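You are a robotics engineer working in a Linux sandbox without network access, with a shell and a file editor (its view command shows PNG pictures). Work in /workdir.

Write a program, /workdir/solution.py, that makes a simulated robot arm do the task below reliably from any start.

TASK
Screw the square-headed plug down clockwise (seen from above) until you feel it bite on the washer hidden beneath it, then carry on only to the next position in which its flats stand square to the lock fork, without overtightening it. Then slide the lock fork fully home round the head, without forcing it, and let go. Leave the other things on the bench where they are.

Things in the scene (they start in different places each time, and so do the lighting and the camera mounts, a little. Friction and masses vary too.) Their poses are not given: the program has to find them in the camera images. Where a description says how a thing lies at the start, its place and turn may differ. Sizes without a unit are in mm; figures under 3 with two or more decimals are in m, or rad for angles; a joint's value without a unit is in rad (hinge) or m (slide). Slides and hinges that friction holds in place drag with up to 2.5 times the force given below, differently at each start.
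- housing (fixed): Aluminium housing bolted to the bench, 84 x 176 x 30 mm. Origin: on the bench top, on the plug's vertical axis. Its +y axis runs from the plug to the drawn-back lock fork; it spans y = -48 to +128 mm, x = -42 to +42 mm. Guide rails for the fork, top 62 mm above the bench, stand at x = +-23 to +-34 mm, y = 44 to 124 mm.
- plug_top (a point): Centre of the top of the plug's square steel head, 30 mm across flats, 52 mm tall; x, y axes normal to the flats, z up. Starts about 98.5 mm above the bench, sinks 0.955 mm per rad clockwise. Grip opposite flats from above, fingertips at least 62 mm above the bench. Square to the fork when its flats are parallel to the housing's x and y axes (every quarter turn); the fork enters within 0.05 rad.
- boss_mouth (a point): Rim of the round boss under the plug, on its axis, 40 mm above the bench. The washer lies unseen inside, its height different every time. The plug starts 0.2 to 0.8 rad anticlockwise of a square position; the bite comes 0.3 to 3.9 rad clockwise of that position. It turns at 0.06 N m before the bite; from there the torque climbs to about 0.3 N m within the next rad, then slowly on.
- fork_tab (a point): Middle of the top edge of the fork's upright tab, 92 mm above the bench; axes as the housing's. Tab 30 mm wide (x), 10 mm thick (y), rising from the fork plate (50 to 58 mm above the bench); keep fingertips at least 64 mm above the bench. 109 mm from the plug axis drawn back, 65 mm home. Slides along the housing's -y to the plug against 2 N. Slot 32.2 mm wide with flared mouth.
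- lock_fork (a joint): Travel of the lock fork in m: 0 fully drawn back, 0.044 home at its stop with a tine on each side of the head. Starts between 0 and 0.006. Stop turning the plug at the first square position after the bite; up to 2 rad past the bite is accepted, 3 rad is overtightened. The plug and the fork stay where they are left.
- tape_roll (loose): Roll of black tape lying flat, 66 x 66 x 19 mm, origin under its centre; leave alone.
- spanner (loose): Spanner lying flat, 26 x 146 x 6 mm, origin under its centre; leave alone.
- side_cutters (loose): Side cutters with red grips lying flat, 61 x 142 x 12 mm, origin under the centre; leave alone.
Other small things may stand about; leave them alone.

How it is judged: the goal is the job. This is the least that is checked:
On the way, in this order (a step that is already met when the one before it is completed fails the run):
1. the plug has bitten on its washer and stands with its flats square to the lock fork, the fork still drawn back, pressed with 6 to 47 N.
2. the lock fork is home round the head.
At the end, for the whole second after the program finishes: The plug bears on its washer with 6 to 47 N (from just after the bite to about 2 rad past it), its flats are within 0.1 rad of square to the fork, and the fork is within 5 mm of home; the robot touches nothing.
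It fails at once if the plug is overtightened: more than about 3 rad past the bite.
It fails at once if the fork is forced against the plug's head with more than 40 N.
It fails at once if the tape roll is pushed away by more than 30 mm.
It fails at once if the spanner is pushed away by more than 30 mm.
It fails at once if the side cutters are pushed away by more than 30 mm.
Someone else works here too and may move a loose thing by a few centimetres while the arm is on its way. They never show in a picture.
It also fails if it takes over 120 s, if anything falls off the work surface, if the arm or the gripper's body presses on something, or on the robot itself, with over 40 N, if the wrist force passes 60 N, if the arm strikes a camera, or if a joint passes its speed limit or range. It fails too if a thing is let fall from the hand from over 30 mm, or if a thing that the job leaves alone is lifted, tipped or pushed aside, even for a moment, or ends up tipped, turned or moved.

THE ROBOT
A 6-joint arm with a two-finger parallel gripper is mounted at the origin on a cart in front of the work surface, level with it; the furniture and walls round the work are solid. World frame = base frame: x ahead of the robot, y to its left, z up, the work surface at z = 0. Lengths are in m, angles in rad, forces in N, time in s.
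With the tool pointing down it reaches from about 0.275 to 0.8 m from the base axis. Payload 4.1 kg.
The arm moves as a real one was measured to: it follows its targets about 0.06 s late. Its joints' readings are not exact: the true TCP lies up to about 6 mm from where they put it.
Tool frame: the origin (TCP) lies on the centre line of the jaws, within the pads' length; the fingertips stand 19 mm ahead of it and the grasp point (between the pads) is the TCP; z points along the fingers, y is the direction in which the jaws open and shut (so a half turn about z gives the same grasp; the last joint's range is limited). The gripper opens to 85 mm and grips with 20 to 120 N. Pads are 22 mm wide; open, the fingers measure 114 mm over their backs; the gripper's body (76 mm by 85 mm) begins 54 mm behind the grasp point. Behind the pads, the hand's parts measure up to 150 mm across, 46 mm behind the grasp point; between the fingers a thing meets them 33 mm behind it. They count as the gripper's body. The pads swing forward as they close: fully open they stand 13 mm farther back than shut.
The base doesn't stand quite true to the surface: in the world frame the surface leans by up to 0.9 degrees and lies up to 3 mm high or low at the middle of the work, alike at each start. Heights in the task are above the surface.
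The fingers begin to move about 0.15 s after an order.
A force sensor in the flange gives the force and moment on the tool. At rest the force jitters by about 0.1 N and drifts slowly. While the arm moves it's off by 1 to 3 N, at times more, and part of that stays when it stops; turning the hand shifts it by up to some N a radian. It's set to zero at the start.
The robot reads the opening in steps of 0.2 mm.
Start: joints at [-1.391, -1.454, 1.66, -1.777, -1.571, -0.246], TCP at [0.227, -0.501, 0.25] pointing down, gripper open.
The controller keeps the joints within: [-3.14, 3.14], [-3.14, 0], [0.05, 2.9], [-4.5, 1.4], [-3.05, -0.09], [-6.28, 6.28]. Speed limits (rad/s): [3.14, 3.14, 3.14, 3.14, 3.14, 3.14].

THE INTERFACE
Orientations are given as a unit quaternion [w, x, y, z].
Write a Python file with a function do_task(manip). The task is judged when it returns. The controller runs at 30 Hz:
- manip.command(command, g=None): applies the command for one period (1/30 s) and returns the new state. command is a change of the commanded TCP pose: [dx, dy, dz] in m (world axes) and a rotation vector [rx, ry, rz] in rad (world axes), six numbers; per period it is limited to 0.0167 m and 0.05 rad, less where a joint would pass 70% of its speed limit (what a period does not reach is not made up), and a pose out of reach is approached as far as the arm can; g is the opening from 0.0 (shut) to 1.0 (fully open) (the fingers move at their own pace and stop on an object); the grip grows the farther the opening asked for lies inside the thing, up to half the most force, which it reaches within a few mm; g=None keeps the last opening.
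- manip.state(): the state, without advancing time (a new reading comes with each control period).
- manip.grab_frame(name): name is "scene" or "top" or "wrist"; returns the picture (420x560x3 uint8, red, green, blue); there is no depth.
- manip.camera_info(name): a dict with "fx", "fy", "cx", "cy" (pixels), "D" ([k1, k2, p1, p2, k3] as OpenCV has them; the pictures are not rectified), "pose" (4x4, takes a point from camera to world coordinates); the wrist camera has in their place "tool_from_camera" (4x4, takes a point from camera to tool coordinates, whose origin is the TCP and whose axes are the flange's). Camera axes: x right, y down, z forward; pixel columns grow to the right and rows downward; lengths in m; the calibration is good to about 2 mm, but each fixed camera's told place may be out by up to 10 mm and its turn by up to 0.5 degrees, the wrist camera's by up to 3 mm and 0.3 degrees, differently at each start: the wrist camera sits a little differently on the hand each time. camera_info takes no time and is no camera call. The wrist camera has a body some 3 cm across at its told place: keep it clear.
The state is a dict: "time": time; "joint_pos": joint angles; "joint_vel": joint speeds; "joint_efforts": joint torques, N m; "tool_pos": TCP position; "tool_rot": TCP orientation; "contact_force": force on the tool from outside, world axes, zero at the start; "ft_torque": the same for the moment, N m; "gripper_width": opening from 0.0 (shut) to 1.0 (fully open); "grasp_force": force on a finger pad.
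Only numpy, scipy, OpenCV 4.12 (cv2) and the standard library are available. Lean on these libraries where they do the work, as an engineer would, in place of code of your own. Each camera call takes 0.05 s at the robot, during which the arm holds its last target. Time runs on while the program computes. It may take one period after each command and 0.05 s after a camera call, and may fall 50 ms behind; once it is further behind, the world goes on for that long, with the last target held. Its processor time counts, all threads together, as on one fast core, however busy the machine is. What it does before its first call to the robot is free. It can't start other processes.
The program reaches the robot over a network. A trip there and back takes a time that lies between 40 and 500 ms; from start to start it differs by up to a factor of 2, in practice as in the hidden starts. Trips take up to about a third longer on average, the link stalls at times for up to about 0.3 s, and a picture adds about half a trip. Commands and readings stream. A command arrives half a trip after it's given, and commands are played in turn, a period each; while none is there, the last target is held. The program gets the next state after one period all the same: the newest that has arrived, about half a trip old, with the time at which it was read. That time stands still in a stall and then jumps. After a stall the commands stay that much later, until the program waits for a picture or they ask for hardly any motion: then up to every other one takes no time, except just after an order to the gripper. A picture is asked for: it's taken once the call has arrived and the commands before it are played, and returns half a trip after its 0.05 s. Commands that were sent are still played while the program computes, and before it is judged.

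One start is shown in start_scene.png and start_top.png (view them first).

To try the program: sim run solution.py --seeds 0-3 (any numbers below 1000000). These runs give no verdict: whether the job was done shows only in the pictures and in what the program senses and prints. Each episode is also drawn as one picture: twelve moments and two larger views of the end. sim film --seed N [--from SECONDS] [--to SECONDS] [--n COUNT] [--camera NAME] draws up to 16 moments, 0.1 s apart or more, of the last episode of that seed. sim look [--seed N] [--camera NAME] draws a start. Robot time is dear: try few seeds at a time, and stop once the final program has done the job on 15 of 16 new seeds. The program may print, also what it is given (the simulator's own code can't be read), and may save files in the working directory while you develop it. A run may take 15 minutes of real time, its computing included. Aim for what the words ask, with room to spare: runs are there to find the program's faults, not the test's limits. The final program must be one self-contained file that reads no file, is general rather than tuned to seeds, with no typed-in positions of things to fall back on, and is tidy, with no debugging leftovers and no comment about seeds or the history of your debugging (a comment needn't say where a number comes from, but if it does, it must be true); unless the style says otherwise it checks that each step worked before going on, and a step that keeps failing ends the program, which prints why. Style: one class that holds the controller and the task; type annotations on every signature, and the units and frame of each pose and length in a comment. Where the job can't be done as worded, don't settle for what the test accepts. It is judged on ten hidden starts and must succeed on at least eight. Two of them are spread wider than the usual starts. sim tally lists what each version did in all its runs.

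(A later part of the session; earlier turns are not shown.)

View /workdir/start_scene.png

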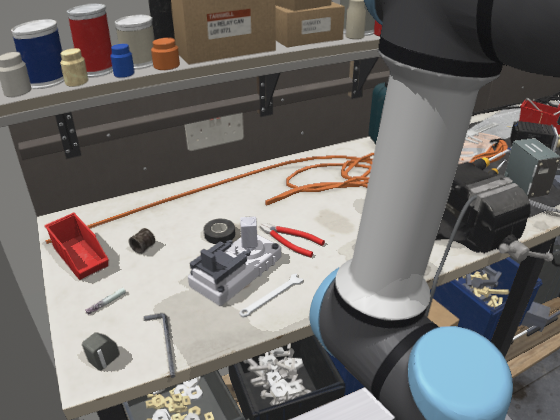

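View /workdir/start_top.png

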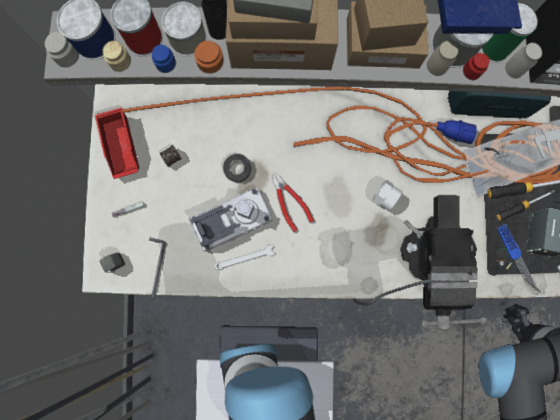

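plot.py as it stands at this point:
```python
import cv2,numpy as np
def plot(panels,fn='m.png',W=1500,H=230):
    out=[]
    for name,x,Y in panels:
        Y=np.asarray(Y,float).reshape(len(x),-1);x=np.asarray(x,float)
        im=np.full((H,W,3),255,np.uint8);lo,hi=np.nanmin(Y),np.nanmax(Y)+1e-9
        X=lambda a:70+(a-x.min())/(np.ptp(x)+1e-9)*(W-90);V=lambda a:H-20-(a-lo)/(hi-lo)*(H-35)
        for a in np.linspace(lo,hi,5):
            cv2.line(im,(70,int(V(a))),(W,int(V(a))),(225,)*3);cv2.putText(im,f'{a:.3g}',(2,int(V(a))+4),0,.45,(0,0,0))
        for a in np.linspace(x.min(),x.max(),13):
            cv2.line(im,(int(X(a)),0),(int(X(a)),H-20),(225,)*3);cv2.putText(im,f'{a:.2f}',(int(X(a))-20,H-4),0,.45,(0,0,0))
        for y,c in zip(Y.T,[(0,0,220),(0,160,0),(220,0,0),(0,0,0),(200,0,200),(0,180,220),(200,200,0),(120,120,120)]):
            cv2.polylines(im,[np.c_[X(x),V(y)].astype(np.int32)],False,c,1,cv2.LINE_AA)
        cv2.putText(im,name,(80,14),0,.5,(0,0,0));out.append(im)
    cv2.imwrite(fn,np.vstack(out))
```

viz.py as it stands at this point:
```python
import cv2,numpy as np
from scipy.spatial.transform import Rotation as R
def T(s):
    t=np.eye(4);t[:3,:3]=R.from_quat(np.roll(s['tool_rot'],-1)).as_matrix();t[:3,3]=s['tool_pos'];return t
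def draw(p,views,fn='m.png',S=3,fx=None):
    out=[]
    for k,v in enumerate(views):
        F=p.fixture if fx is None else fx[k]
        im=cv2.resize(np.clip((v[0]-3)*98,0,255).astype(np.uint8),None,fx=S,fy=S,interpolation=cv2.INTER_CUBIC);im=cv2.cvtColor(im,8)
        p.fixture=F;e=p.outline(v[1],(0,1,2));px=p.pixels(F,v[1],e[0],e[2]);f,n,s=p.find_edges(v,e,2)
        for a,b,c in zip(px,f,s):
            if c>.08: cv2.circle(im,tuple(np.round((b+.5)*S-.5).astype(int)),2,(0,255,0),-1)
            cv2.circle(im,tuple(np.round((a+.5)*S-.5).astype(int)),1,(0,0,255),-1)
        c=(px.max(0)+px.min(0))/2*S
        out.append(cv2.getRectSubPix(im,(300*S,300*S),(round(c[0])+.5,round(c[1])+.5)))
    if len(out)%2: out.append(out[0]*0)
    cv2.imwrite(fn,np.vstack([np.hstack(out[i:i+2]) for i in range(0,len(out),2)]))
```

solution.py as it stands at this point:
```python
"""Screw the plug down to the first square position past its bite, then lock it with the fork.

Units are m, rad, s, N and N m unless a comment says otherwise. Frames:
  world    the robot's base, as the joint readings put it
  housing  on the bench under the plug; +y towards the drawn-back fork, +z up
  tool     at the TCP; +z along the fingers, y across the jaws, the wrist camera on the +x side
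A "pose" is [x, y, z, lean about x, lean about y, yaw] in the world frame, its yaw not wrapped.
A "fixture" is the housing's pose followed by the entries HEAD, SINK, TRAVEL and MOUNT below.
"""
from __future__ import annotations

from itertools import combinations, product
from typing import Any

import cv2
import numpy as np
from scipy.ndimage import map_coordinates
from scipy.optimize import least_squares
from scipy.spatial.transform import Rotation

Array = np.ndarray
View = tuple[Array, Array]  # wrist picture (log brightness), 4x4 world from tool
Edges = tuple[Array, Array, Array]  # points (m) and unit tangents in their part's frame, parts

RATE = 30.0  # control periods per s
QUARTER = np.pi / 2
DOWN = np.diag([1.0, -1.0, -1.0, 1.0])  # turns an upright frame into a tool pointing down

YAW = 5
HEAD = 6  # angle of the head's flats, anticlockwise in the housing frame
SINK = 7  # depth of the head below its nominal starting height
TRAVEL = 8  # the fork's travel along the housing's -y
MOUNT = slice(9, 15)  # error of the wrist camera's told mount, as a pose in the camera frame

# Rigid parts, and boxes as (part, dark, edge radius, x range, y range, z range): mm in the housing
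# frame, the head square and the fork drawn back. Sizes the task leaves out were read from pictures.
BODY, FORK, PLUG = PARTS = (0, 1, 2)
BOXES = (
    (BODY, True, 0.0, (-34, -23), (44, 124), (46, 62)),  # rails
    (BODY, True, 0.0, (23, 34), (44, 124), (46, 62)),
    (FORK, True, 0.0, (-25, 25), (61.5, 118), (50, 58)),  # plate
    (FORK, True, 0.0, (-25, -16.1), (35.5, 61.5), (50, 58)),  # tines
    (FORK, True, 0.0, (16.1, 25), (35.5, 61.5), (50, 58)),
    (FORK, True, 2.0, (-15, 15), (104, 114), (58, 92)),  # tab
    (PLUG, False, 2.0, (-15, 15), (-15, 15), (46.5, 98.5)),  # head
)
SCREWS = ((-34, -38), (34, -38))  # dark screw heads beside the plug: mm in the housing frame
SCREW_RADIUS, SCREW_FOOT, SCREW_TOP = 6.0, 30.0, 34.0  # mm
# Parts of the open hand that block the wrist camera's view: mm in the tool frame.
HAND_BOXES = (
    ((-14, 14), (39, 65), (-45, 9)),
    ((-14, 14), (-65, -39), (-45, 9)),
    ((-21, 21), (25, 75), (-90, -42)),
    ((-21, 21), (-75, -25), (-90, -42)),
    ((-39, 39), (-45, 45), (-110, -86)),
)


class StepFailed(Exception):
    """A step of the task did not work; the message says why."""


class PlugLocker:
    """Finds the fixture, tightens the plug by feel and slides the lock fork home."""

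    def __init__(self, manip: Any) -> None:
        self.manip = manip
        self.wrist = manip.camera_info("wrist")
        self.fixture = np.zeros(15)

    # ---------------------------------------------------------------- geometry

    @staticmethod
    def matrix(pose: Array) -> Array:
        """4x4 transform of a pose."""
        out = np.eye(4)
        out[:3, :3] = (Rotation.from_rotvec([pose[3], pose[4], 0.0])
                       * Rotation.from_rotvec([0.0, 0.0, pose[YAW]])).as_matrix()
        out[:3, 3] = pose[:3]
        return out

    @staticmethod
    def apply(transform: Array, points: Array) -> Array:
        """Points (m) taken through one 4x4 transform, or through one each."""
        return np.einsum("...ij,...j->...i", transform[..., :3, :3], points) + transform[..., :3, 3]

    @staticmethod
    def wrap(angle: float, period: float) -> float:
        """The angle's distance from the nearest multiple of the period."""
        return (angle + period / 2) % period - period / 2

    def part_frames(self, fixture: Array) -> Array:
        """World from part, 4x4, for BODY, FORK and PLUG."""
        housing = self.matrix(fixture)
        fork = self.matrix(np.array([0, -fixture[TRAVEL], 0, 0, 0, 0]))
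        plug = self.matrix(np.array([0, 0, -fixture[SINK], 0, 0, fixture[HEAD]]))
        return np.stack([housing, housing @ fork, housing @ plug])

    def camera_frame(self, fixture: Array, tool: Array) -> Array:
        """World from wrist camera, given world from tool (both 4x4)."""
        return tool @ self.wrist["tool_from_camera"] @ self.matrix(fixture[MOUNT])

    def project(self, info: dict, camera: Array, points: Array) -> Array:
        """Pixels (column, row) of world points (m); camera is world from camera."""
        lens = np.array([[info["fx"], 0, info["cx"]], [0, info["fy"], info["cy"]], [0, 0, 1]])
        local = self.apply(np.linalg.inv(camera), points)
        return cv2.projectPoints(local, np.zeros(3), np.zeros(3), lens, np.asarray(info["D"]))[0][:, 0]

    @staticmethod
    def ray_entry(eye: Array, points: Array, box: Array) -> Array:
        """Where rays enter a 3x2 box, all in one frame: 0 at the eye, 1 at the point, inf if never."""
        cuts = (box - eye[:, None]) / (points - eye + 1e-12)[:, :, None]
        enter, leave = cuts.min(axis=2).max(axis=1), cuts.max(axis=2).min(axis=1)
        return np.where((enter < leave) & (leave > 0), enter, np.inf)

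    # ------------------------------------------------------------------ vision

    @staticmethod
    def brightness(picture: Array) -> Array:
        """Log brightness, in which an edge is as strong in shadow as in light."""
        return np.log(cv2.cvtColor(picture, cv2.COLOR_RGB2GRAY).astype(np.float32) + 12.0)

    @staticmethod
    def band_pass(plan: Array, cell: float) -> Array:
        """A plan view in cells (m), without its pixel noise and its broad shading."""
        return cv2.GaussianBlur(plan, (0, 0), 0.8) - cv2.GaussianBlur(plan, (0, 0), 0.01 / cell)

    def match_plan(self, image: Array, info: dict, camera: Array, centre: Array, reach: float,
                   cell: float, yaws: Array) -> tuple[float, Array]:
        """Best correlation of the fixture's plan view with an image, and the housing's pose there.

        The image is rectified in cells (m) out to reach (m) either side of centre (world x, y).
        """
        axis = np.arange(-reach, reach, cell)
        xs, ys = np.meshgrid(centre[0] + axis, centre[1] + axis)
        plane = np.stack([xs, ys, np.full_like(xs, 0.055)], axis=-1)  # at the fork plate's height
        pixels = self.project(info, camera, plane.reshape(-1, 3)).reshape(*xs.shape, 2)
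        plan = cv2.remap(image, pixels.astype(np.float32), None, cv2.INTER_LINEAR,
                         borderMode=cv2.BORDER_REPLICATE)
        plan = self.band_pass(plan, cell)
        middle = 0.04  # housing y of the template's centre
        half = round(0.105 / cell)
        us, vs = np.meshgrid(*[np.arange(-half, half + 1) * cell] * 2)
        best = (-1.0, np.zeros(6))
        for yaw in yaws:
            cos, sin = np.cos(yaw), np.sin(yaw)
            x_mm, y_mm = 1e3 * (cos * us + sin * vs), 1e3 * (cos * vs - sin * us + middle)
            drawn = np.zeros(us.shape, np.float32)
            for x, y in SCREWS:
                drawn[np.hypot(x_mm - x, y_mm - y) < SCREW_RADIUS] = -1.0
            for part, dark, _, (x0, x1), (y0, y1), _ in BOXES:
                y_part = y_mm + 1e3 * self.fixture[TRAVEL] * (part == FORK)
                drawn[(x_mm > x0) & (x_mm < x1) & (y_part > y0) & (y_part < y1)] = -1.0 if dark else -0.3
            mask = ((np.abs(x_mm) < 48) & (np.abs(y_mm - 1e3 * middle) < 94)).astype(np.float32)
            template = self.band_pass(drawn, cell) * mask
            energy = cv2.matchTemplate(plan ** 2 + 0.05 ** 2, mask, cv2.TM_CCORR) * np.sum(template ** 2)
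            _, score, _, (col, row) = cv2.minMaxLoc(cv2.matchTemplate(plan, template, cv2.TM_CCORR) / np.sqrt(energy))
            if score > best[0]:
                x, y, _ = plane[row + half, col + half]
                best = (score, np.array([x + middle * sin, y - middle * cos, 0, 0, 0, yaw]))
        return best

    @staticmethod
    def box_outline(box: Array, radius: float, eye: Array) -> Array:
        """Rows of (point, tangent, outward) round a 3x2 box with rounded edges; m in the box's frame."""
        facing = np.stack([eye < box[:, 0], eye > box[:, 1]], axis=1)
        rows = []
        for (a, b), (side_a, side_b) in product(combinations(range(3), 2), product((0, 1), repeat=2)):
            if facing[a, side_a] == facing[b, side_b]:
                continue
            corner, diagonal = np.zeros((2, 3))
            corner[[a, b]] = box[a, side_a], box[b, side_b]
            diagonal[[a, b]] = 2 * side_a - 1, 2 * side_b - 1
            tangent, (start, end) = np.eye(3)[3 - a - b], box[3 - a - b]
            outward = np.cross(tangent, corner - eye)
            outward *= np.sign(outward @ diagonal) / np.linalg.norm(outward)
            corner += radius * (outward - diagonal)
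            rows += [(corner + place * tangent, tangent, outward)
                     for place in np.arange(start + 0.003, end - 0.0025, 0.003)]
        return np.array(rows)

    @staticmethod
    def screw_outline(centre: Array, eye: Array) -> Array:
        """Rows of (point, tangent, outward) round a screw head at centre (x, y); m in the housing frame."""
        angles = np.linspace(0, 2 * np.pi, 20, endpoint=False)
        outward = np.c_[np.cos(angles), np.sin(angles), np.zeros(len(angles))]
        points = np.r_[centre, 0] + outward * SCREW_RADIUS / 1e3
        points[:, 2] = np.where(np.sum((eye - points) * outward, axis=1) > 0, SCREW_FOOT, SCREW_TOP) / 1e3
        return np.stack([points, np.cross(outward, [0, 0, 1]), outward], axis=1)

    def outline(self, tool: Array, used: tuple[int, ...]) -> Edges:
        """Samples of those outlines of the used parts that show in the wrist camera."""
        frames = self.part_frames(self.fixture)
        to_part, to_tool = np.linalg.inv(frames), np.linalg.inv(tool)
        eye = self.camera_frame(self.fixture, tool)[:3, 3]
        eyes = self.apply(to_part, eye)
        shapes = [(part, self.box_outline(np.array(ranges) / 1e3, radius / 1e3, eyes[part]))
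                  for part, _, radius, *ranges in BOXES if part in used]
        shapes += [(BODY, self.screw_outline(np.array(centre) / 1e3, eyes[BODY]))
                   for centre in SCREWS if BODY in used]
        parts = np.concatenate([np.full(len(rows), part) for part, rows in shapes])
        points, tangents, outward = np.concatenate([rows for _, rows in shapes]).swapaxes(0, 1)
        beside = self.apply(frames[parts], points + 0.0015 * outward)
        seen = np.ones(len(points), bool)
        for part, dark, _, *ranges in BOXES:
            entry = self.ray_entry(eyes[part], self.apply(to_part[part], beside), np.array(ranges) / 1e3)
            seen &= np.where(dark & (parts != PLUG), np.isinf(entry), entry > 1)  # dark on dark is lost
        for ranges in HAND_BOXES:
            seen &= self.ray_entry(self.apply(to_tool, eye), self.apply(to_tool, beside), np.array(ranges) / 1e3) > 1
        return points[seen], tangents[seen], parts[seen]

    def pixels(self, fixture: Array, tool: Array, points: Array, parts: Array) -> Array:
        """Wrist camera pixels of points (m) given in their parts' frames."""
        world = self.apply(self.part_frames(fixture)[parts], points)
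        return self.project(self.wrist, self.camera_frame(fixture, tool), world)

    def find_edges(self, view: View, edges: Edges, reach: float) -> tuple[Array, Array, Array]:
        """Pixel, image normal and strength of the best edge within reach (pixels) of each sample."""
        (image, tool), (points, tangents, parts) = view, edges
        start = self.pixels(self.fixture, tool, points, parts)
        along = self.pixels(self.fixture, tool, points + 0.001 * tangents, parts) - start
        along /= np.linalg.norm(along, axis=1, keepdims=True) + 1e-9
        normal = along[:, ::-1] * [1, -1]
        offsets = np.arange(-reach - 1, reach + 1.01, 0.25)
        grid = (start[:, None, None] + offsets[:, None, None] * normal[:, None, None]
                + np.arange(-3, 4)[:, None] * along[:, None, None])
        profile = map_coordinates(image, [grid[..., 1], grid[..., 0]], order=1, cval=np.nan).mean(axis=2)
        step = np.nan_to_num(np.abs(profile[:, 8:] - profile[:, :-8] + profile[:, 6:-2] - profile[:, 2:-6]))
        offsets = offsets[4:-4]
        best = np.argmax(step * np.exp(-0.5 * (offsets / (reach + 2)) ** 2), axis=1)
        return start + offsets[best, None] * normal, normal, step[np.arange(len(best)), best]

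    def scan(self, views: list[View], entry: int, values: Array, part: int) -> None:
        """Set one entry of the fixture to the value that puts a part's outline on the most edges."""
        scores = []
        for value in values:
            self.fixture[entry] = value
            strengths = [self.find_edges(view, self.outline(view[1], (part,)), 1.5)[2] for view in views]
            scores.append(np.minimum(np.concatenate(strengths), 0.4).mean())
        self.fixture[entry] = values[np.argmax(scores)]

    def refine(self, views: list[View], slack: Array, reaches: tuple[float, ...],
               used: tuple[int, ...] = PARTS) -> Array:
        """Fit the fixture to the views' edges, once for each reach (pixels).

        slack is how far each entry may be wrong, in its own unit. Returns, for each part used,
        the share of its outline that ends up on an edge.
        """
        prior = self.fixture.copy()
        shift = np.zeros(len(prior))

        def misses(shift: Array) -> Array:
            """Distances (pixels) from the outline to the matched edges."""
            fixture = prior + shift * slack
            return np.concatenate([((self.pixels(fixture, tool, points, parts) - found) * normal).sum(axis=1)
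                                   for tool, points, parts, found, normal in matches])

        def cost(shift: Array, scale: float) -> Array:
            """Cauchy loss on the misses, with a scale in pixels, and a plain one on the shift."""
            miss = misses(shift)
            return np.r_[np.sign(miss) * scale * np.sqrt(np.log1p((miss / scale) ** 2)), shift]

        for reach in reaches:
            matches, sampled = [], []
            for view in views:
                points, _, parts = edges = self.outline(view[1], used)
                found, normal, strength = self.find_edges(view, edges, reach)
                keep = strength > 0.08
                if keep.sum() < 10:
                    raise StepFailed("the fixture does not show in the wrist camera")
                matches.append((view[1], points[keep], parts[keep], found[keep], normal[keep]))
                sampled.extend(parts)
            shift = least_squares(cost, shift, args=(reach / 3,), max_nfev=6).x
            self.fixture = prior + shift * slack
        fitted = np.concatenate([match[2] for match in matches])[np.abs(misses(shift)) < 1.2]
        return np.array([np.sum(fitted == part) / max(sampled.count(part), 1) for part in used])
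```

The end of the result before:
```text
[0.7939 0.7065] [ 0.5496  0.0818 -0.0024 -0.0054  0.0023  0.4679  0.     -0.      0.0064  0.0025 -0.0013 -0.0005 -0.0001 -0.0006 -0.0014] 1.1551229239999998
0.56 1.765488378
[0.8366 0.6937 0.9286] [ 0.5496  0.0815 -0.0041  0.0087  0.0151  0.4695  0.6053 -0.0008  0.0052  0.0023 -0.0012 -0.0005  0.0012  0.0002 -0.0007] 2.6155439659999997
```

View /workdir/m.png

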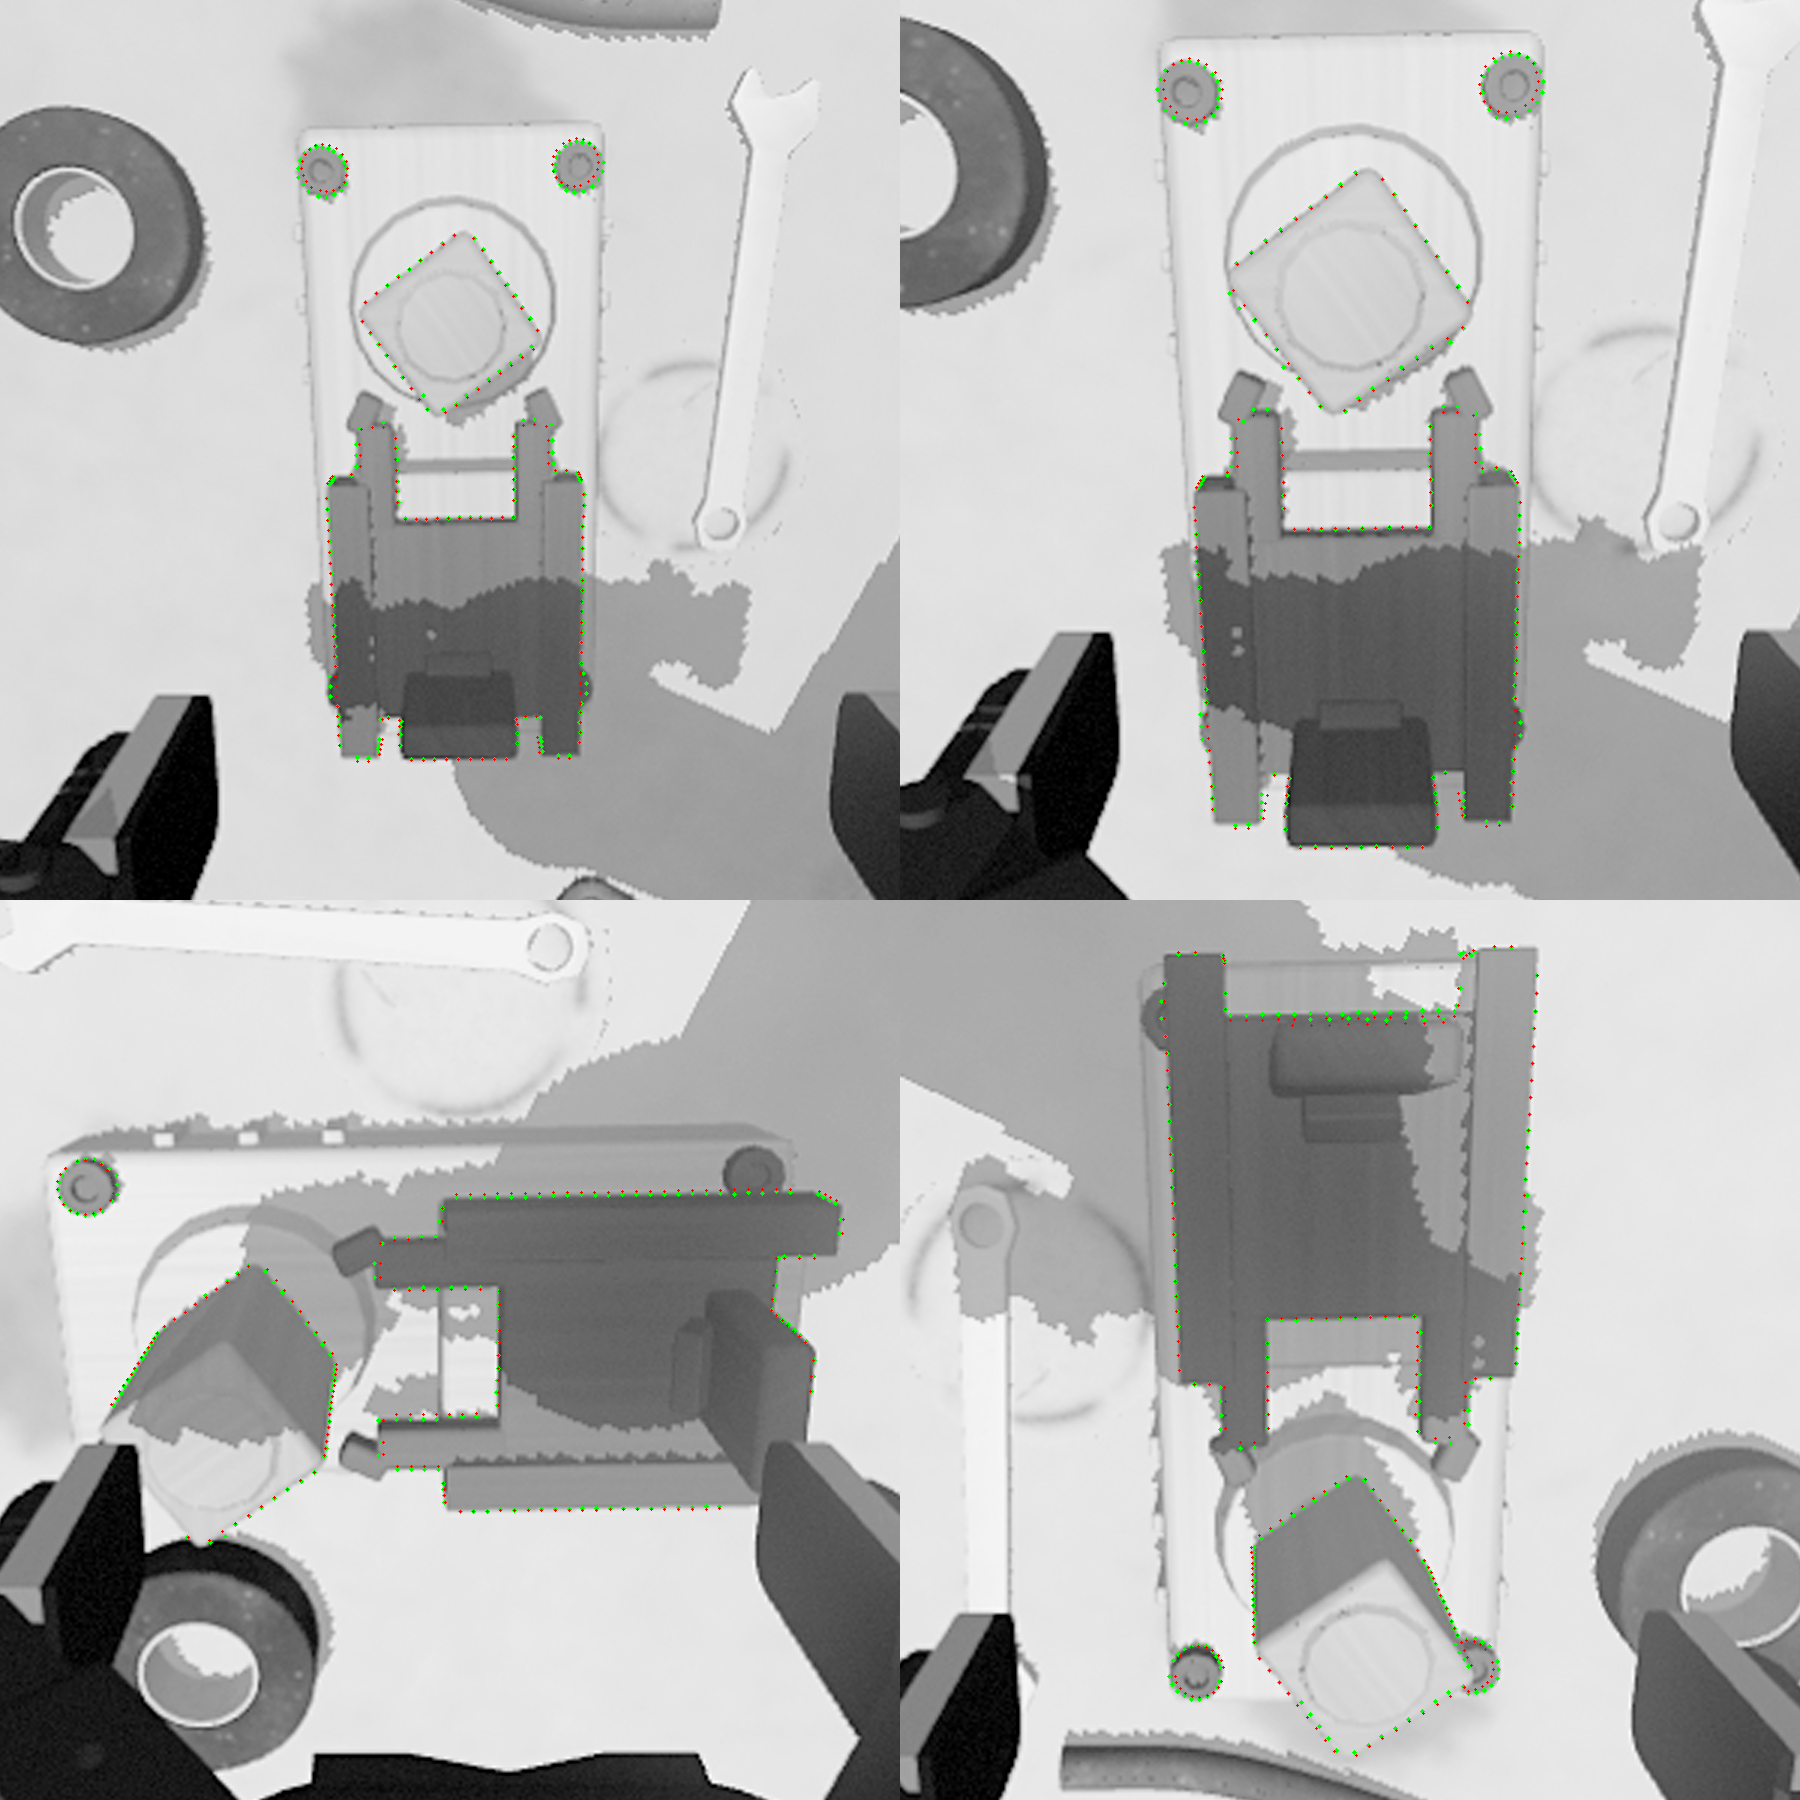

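```bash
cd /workdir; python3 - <<'E'
s=open('solution.py').read()
s=s.replace("(61.5, 118)","(61.5, 119)").replace("(46, 62)","(48, 62)").replace("SCREWS = ((-34, -38), (34, -38))","SCREWS = ((-34, -37.5), (34, -37.5))")
s=s.replace('''        profile = map_coordinates(image, [grid[..., 1], grid[..., 0]], order=1, cval=np.nan).mean(axis=2)
''','''        profile = map_coordinates(image, [grid[..., 1], grid[..., 0]], order=1, cval=np.nan).mean(axis=2)
        profile /= profile.mean(axis=1, keepdims=True)  # an edge counts as much in shadow as in light
''')
s=s.replace('''        """Log brightness, in which an edge is as strong in shadow as in light."""
        return np.log(cv2.cvtColor(picture, cv2.COLOR_RGB2GRAY).astype(np.float32) + 12.0)''','''        """Grey levels, lifted off zero so that ratios in the dark are not all noise."""
        return cv2.cvtColor(picture, cv2.COLOR_RGB2GRAY).astype(np.float32) + 12.0''').replace("self.band_pass(plan, cell)","self.band_pass(np.log(plan), cell)").replace("(log brightness)","(brightness)")
s=s.replace('''        self.fixture = np.zeros(15)
''','''        self.state = manip.state()
        tool = self.tool_frame()
        self.target = np.r_[tool[:3, 3], 0.0, 0.0, np.arctan2(tool[1, 0], tool[0, 0])]  # commanded pose
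        self.fixture = np.zeros(15)
        self.fixture[TRAVEL] = 0.003  # the middle of its starting range
        self.readings: list[Array] = []  # one per new state: the hand's yaw, then the raw world wrench
        self.bias = np.zeros((3, 6))  # the unloaded wrench, as weights of the harmonics of the yaw
''')
s=s.replace('''

class StepFailed''','''
# How far each entry of the fixture may be wrong, before the survey and in later checks.
SURVEY_SLACK = np.array([.01, .01, .005, .008, .008, .1, .2, .0005, .004, .002, .002, .002, .003, .003, .003])
CHECK_SLACK = np.array([.001, .001, .0002, 0, 0, .003, .1, .0002, .004, 0, 0, 0, 0, 0, 0])

# Heights of the TCP above the bench.
TRANSIT_HEIGHT = 0.30
LOOK_HEIGHT = 0.145
GRIP_HEIGHT = 0.089  # before the plug sinks; the fingertips are 19 mm lower
PUSH_HEIGHT = 0.089

PITCH = 0.000955  # m per rad
HEAD_WIDTH = 0.030
FULL_OPENING = 0.085
TURN_SPEED = 0.4  # rad/s
YIELD_GAIN = 4e-5  # m/s per N with which the hand gives way to the plug
BITE_RISE = 0.06  # N m over the free-running torque

FORK_HOME = 0.044
PUSH_START = 0.114 + 0.011  # housing y of the TCP with the pads' edge on the drawn-back tab
PUSH_FORCE = 10.0  # twice the fork's greatest drag


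class StepFailed''')
s+='''
    # ------------------------------------------------------------ motion, force

    def tool_frame(self) -> Array:
        """World from tool, 4x4, as last read."""
        out = np.eye(4)
        out[:3, :3] = Rotation.from_quat(np.roll(self.state["tool_rot"], -1)).as_matrix()
        out[:3, 3] = self.state["tool_pos"]
        return out

    def pose_at(self, point: tuple[float, float, float], turn: float) -> Array:
        """Hand pose upright to the housing: TCP at a point (m) and yaw turn, in the housing frame."""
        place = self.apply(self.matrix(self.fixture), np.array(point))
        return np.r_[place, self.fixture[3:YAW], self.fixture[YAW] + turn]

    def turn(self) -> float:
        """The hand's commanded yaw in the housing frame."""
        return self.target[YAW] - self.fixture[YAW]

    def send(self, pose: Array, opening: float | None = None) -> None:
        """Command a pose for one period and record the reading that comes back."""
        change = Rotation.from_matrix(self.matrix(pose)[:3, :3] @ self.matrix(self.target)[:3, :3].T)
        before = self.state["time"]
        self.state = self.manip.command(np.r_[pose[:3] - self.target[:3], change.as_rotvec()], opening)
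        self.target = pose.copy()
        if self.state["time"] > before:
            tool = self.tool_frame()
            yaw = pose[YAW] + self.wrap(np.arctan2(tool[1, 0], tool[0, 0]) - pose[YAW], 2 * np.pi)
            self.readings.append(np.r_[yaw, self.state["contact_force"], self.state["ft_torque"]])

    def hold(self, seconds: float, opening: float | None = None) -> None:
        """Keep the target until the readings have moved on by this long."""
        end = self.state["time"] + seconds
        while self.state["time"] < end:
            self.send(self.target, opening)

    def move(self, goal: Array, speed: float = 0.2, guarded: bool = False) -> None:
        """Go smoothly to a pose at up to speed (m/s). A guarded move backs out if it meets something."""
        start, first = self.target, len(self.readings)
        span = goal - start
        seconds = 1.5 * max(np.linalg.norm(span[:3]) / speed, abs(span[YAW]) / 1.3, 0.3)
        for share in np.linspace(0, 1, int(seconds * RATE) + 2)[1:]:
            self.send(start + span * share ** 2 * (3 - 2 * share))
            if guarded and len(self.readings) > first and np.linalg.norm(self.wrench(2)[:3]) > 12.0:
                self.move(start)
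                raise StepFailed("the hand met something on its way down")

    def set_jaws(self, width: float) -> float:
        """Order an opening (m), wait for the fingers to stop and return the opening reached (m)."""
        self.hold(0.9, width / FULL_OPENING)
        for _ in range(12):
            before = self.state["gripper_width"]
            self.hold(0.25)
            if abs(self.state["gripper_width"] - before) < 0.004:
                break
        return self.state["gripper_width"] * FULL_OPENING

    @staticmethod
    def harmonics(yaws: Array) -> Array:
        """Basis in which the force sensor's offset follows the hand's yaw."""
        return np.c_[np.ones(len(yaws)), np.cos(yaws), np.sin(yaws)]

    def loads(self, first: int) -> tuple[Array, Array]:
        """Yaws and offset-free world wrenches (N, N m) of the readings from index first on."""
        readings = np.array(self.readings[first:])
        return readings[:, 0], readings[:, 1:] - self.harmonics(readings[:, 0]) @ self.bias

    def wrench(self, count: int) -> Array:
        """Mean world wrench (N, N m) on the tool over the last readings."""
        return self.loads(-count)[1].mean(axis=0)

    # -------------------------------------------------------------------- task

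    def look_pose(self, turn: float) -> Array:
        """Pose, at a yaw in the housing frame, from which the wrist camera sees the whole fixture."""
        pose = self.pose_at((0.0, 0.025, LOOK_HEIGHT), turn)
        pose[0] -= 0.03 * max(np.cos(pose[YAW]), 0.0)  # never outwards, where the shelf is
        pose[1] -= 0.03 * np.sin(pose[YAW])
        return pose

    def look(self, turn: float) -> View:
        """Take a wrist picture at rest, at a yaw in the housing frame."""
        self.move(self.look_pose(turn))
        self.hold(0.5)
        picture = self.manip.grab_frame("wrist")
        self.hold(0.1)
        return self.brightness(picture), self.tool_frame()

    def find_housing(self) -> None:
        """Place the housing roughly, from the top camera."""
        info = self.manip.camera_info("top")
        for _ in range(3):
            image = self.brightness(self.manip.grab_frame("top"))
            below = info["pose"][:3, 3] - info["pose"][:3, 2] * info["pose"][2, 3] / info["pose"][2, 2]
            score, self.fixture[:6] = self.match_plan(image, info, info["pose"], below, 0.42, 0.003,
                                                      np.arange(-np.pi, np.pi, 0.08))
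            if score > 0.4:
                return
        raise StepFailed("the housing does not show in the top camera")

    def survey(self) -> None:
        """Measure the fixture from four sides, which also winds the wrist back for the screwing.

        Opposite views cancel the camera's mounting error, and the sweep shows the sensor's offset.
        """
        turn = -QUARTER - QUARTER * round(self.fixture[YAW] / QUARTER)
        self.move(np.r_[self.target[:2], TRANSIT_HEIGHT, self.target[3:]])
        above = self.look_pose(turn)
        self.move(np.r_[above[0] - 0.04, above[1], TRANSIT_HEIGHT - 0.04, above[3:]], 0.45)
        views = [self.look(turn)]
        image, tool = views[0]
        score, self.fixture[:6] = self.match_plan(
            image, self.wrist, self.camera_frame(self.fixture, tool), self.pose_at((0, 0.04, 0), 0.0),
            0.145, 0.0015, self.fixture[YAW] + np.arange(-0.16, 0.17, 0.02))
        if score < 0.25:
            raise StepFailed("the wrist camera does not see the housing where the top camera put it")
        first = len(self.readings)
        views += [self.look(turn + QUARTER * side) for side in (1, 2, 3)]
        readings = np.array(self.readings[first:])
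        self.bias = np.linalg.lstsq(self.harmonics(readings[:, 0]), readings[:, 1:], rcond=None)[0]

        self.refine(views, SURVEY_SLACK, (10, 6, 3), (BODY, FORK))
        self.scan(views, HEAD, np.arange(0.0, QUARTER, 0.07) - 0.25, PLUG)
        fit = self.refine(views, SURVEY_SLACK, (3, 2, 2))
        print(f"survey: head {self.fixture[HEAD]:.3f} rad from square, fork at "
              f"{1e3 * self.fixture[TRAVEL]:.1f} mm, outlines matched {fit.round(2)}")
        if fit.min() < 0.4:
            raise StepFailed("the fixture's outline does not fit the wrist pictures")

    def grip_head(self) -> None:
        """Take the head by the pair of flats nearest to the hand's yaw."""
        turn = self.turn() + self.wrap(self.fixture[HEAD] - self.turn(), QUARTER)
        self.send(self.target, 0.055 / FULL_OPENING)
        self.move(self.pose_at((0, 0, LOOK_HEIGHT - 0.015), turn))
        self.move(self.pose_at((0, 0, GRIP_HEIGHT - self.fixture[SINK]), turn), 0.04, guarded=True)
        width = self.set_jaws(HEAD_WIDTH - 0.006)
        if abs(width - HEAD_WIDTH) > 0.003:
            raise StepFailed(f"the jaws closed to {1e3 * width:.1f} mm, not on the head's flats")
        self.screw_to(turn, 1.0)

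    def screw_to(self, turn: float, rest: float) -> None:
        """Turn the held plug to a hand yaw in the housing frame, then rest (s), yielding to side loads."""
        sweep = turn - self.turn()
        count = int(abs(sweep) / TURN_SPEED * RATE) + 1
        steps = np.convolve(np.full(count, sweep / count), np.full(6, 1 / 6))
        for step in np.r_[steps, np.zeros(int(rest * RATE))]:
            wrench = self.wrench(3)
            if np.linalg.norm(wrench[:3]) > 40.0 or abs(wrench[5]) > 1.0:
                raise StepFailed("the plug resists far more than it should")
            give = YIELD_GAIN * wrench[:3] / RATE
            self.send(self.target + np.r_[give + [0, 0, PITCH * step], 0, 0, step])
        self.fixture[HEAD] = self.wrap(turn, QUARTER)
        self.fixture[SINK] -= PITCH * sweep

    def tighten(self) -> None:
        """Screw down from one square position to the next until the torque shows the bite."""
        start, first = self.target[YAW], len(self.readings)
        square = self.turn() - 0.5 - self.wrap(self.turn() - 0.5, QUARTER)  # always short of the bite
        for quarters in (1, 2, 3):
            self.screw_to(square - quarters * QUARTER, 0.7)
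            yaws, loads = self.loads(first)
            turned, left = start - yaws, yaws - self.target[YAW]
            free = np.median(loads[(turned > 0.1) & (yaws > self.fixture[YAW] + square - 0.3), 5])
            now = np.median(loads[(left > 0.01) & (left < 0.15), 5])
            print(f"turned {turned[-1]:.2f} rad: torque {now:.3f} N m, free-running {free:.3f} N m")
            if now - free > BITE_RISE:
                return
        raise StepFailed("the plug did not bite where the washer should be")

    def let_go(self) -> None:
        """Open the jaws and rise clear of the fixture."""
        self.set_jaws(FULL_OPENING)
        self.rise()

    def rise(self) -> None:
        """Go straight up to the looking height."""
        self.move(np.r_[self.target[:2], max(self.target[2], self.fixture[2] + LOOK_HEIGHT), self.target[3:]])

    def inspect(self) -> None:
        """Measure the head's angle and the fork's travel afresh, from above the plug."""
        views = [self.look(self.turn() + self.wrap(-QUARTER - self.turn() + 0.5, 2 * np.pi) - 0.5)]
        fit = self.refine(views, CHECK_SLACK, (5, 3, 2))
        print(f"check: head {self.fixture[HEAD]:.3f} rad from square, fork at "
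              f"{1e3 * self.fixture[TRAVEL]:.1f} mm, outlines matched {fit.round(2)}")

    def push_fork(self) -> None:
        """Push the tab with the edge of the shut fingers until the fork stops."""
        turn, travel = self.turn(), self.fixture[TRAVEL] - 0.007
        self.send(self.target, 0.0)
        self.move(self.pose_at((0, PUSH_START - travel, LOOK_HEIGHT - 0.015), turn))
        self.move(self.pose_at((0, PUSH_START - travel, PUSH_HEIGHT), turn), 0.04, guarded=True)
        self.hold(0.9)
        housing, zero = self.matrix(self.fixture), self.wrench(8)
        while (self.wrench(3) - zero)[:3] @ housing[:3, 1] < PUSH_FORCE and travel < FORK_HOME + 0.004:
            travel += (0.004 if travel < FORK_HOME - 0.003 else 0.0012) / RATE
            self.send(self.pose_at((0, PUSH_START - travel, PUSH_HEIGHT), turn))
        self.fixture[TRAVEL] = PUSH_START - self.apply(np.linalg.inv(housing), self.state["tool_pos"])[1]
        print(f"fork stopped at {1e3 * self.fixture[TRAVEL]:.1f} mm")
        self.move(self.pose_at((0, PUSH_START - travel + 0.008, PUSH_HEIGHT), turn))
        self.rise()
        self.set_jaws(FULL_OPENING)

    def run(self) -> None:
        """Do the whole task."""
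        self.find_housing()
        self.survey()
        try:
            self.grip_head()
            self.tighten()
        finally:
            self.let_go()
        self.inspect()
        self.push_fork()
        self.inspect()


def do_task(manip: Any) -> None:
    """Entry point."""
    try:
        PlugLocker(manip).run()
    except StepFailed as failure:
        print(f"stopped: {failure}")
'''
s=s.replace('DOWN = np.diag([1.0, -1.0, -1.0, 1.0])  # turns an upright frame into a tool pointing down\n','')
open('solution.py','w').write(s)
E
cat > tail.txt <<'E'


import pickle, os
class Dev(PlugLocker):
    log=[];views=[];ph='';fx=[];top=None
    def send(self,pose,opening=None):
        super().send(pose,opening);self.log.append((self.ph,pose.copy(),self.state))
    def look(self,t):
        v=super().look(t);self.views.append(((v[0]-12).astype(np.uint8),v[1]));return v
    def match_plan(self,*a):
        r=super().match_plan(*a);print('match',round(r[0],2),r[1][[0,1,5]].round(3))
        if self.top is None:self.top=a[:2]
        return r
    def refine(self,*a,**k):
        b=self.fixture.copy();r=super().refine(*a,**k);self.fx.append((len(self.views),b,self.fixture.copy()));return r
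for _n in('survey','grip_head','tighten','let_go','inspect','push_fork'):
    def _f(self,*a,_n=_n):
        self.ph=_n;return getattr(PlugLocker,_n)(self,*a)
    setattr(Dev,_n,_f)
def do_task(m):
    p=Dev(m);p.log=[];p.views=[];p.fx=[]
    try:p.run()
    except StepFailed as e:print('stopped:',e)
    finally:
        n='d/r%04d.pkl'%(int(p.wrist['tool_from_camera'][0,3]*1e7)%10000);print(n)
        pickle.dump(dict(log=p.log,views=p.views,fx=p.fx,wrist=p.wrist,bias=p.bias,top=p.top),open(n,'wb'))
E
cat > an.py <<'E'
import pickle,sys,numpy as np
from plot import plot
from solution import *
from viz import T
def load(n):
    d=pickle.load(open(n if '/' in n else f'd/r{n}.pkl','rb'));L=d['log']
    d['ph']=np.array([l[0] for l in L]);d['tg']=np.array([l[1] for l in L])
    for k in L[0][2]:d[k]=np.array([l[2][k] for l in L])
    d['yaw']=d['joint_pos'][:,0]-d['joint_pos'][:,5];d['raw']=np.c_[d['contact_force'],d['ft_torque']]
    d['w']=d['raw']-PlugLocker.harmonics(d['yaw'])[:,:len(d['bias'])]@d['bias'];return d
if __name__=='__main__':
    np.set_printoptions(precision=4,suppress=True,linewidth=170)
    d=load(sys.argv[1]);t=d['time'];w=d['w']
    for f in d['fx']:print(f[0],f[2])
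    s=(d['ph']=='survey')&(d['tool_pos'][:,2]<.16);g=np.isin(d['ph'],['grip_head','tighten']);p=d['ph']=='push_fork';h=d['ph']=='tighten'
    plot([('surveyF',d['yaw'][s],np.c_[d['raw'][s,:3],w[s,:3]]),('surveyT',d['yaw'][s],np.c_[d['raw'][s,3:],w[s,5]]),('F',t[g],w[g,:3]),('Txy',t[g],w[g,3:5]),('Tz,e6',t[g],np.c_[w[g,5],d['joint_efforts'][g,5].clip(-.2,.6)]),('dpos',t[h],1e3*(d['tg'][h,:2]-d['fx'][1][2][:2])),('grip',t[g],np.c_[d['grasp_force'][g],85*d['gripper_width'][g]]),('push',t[p],w[p,:3])],H=200)
E
cat solution.py tail.txt > dev.py; sim run dev.py --seeds 1-2
```

```text
seed 1: ran (58.1 s, 0.92 s of it while the program computed)
  peaks (forces smoothed over 0.04 s; joint_speed as a share of its limit): {'wrist_N': 14.35, 'joint_speed': 0.43}
  printed:
    match 0.54 [0.544 0.088 0.458]
    match 0.49 [0.553 0.08  0.458]
    survey: head 0.612 rad from square, fork at 5.3 mm, outlines matched [0.81 0.79 0.95]
    turned 2.18 rad: torque 0.060 N m, free-running 0.063 N m
    turned 3.75 rad: torque 0.683 N m, free-running 0.063 N m
    check: head 0.009 rad from square, fork at 5.0 mm, outlines matched [0.78 0.76 0.94]
    fork stopped at 44.4 mm
    check: head 0.012 rad from square, fork at 44.0 mm, outlines matched [0.71 0.36 1.  ]
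    d/r9976.pkl
seed 2: ran (61.86 s, 1.11 s of it while the program computed)
  peaks (forces smoothed over 0.04 s; joint_speed as a share of its limit): {'wrist_N': 13.39, 'joint_speed': 0.53}
  printed:
    match 0.56 [ 0.49   0.005 -0.422]
    match 0.4 [ 0.485  0.005 -0.382]
    survey: head 0.442 rad from square, fork at 1.5 mm, outlines matched [0.78 0.84 0.9 ]
    turned 2.01 rad: torque 0.067 N m, free-running 0.065 N m
    turned 3.58 rad: torque 0.078 N m, free-running 0.065 N m
    turned 5.15 rad: torque 0.754 N m, free-running 0.065 N m
    check: head 0.002 rad from square, fork at 1.3 mm, outlines matched [0.73 0.9  0.93]
    fork stopped at 44.5 mm
    check: head 0.006 rad from square, fork at 44.3 mm, outlines matched [0.6  0.33 0.99]
    d/r9959.pkl
seed 1 drawn, picture: /workdir/pics/film_4_1.png
seed 2 drawn, picture: /workdir/pics/film_4_2.png
2 run
```

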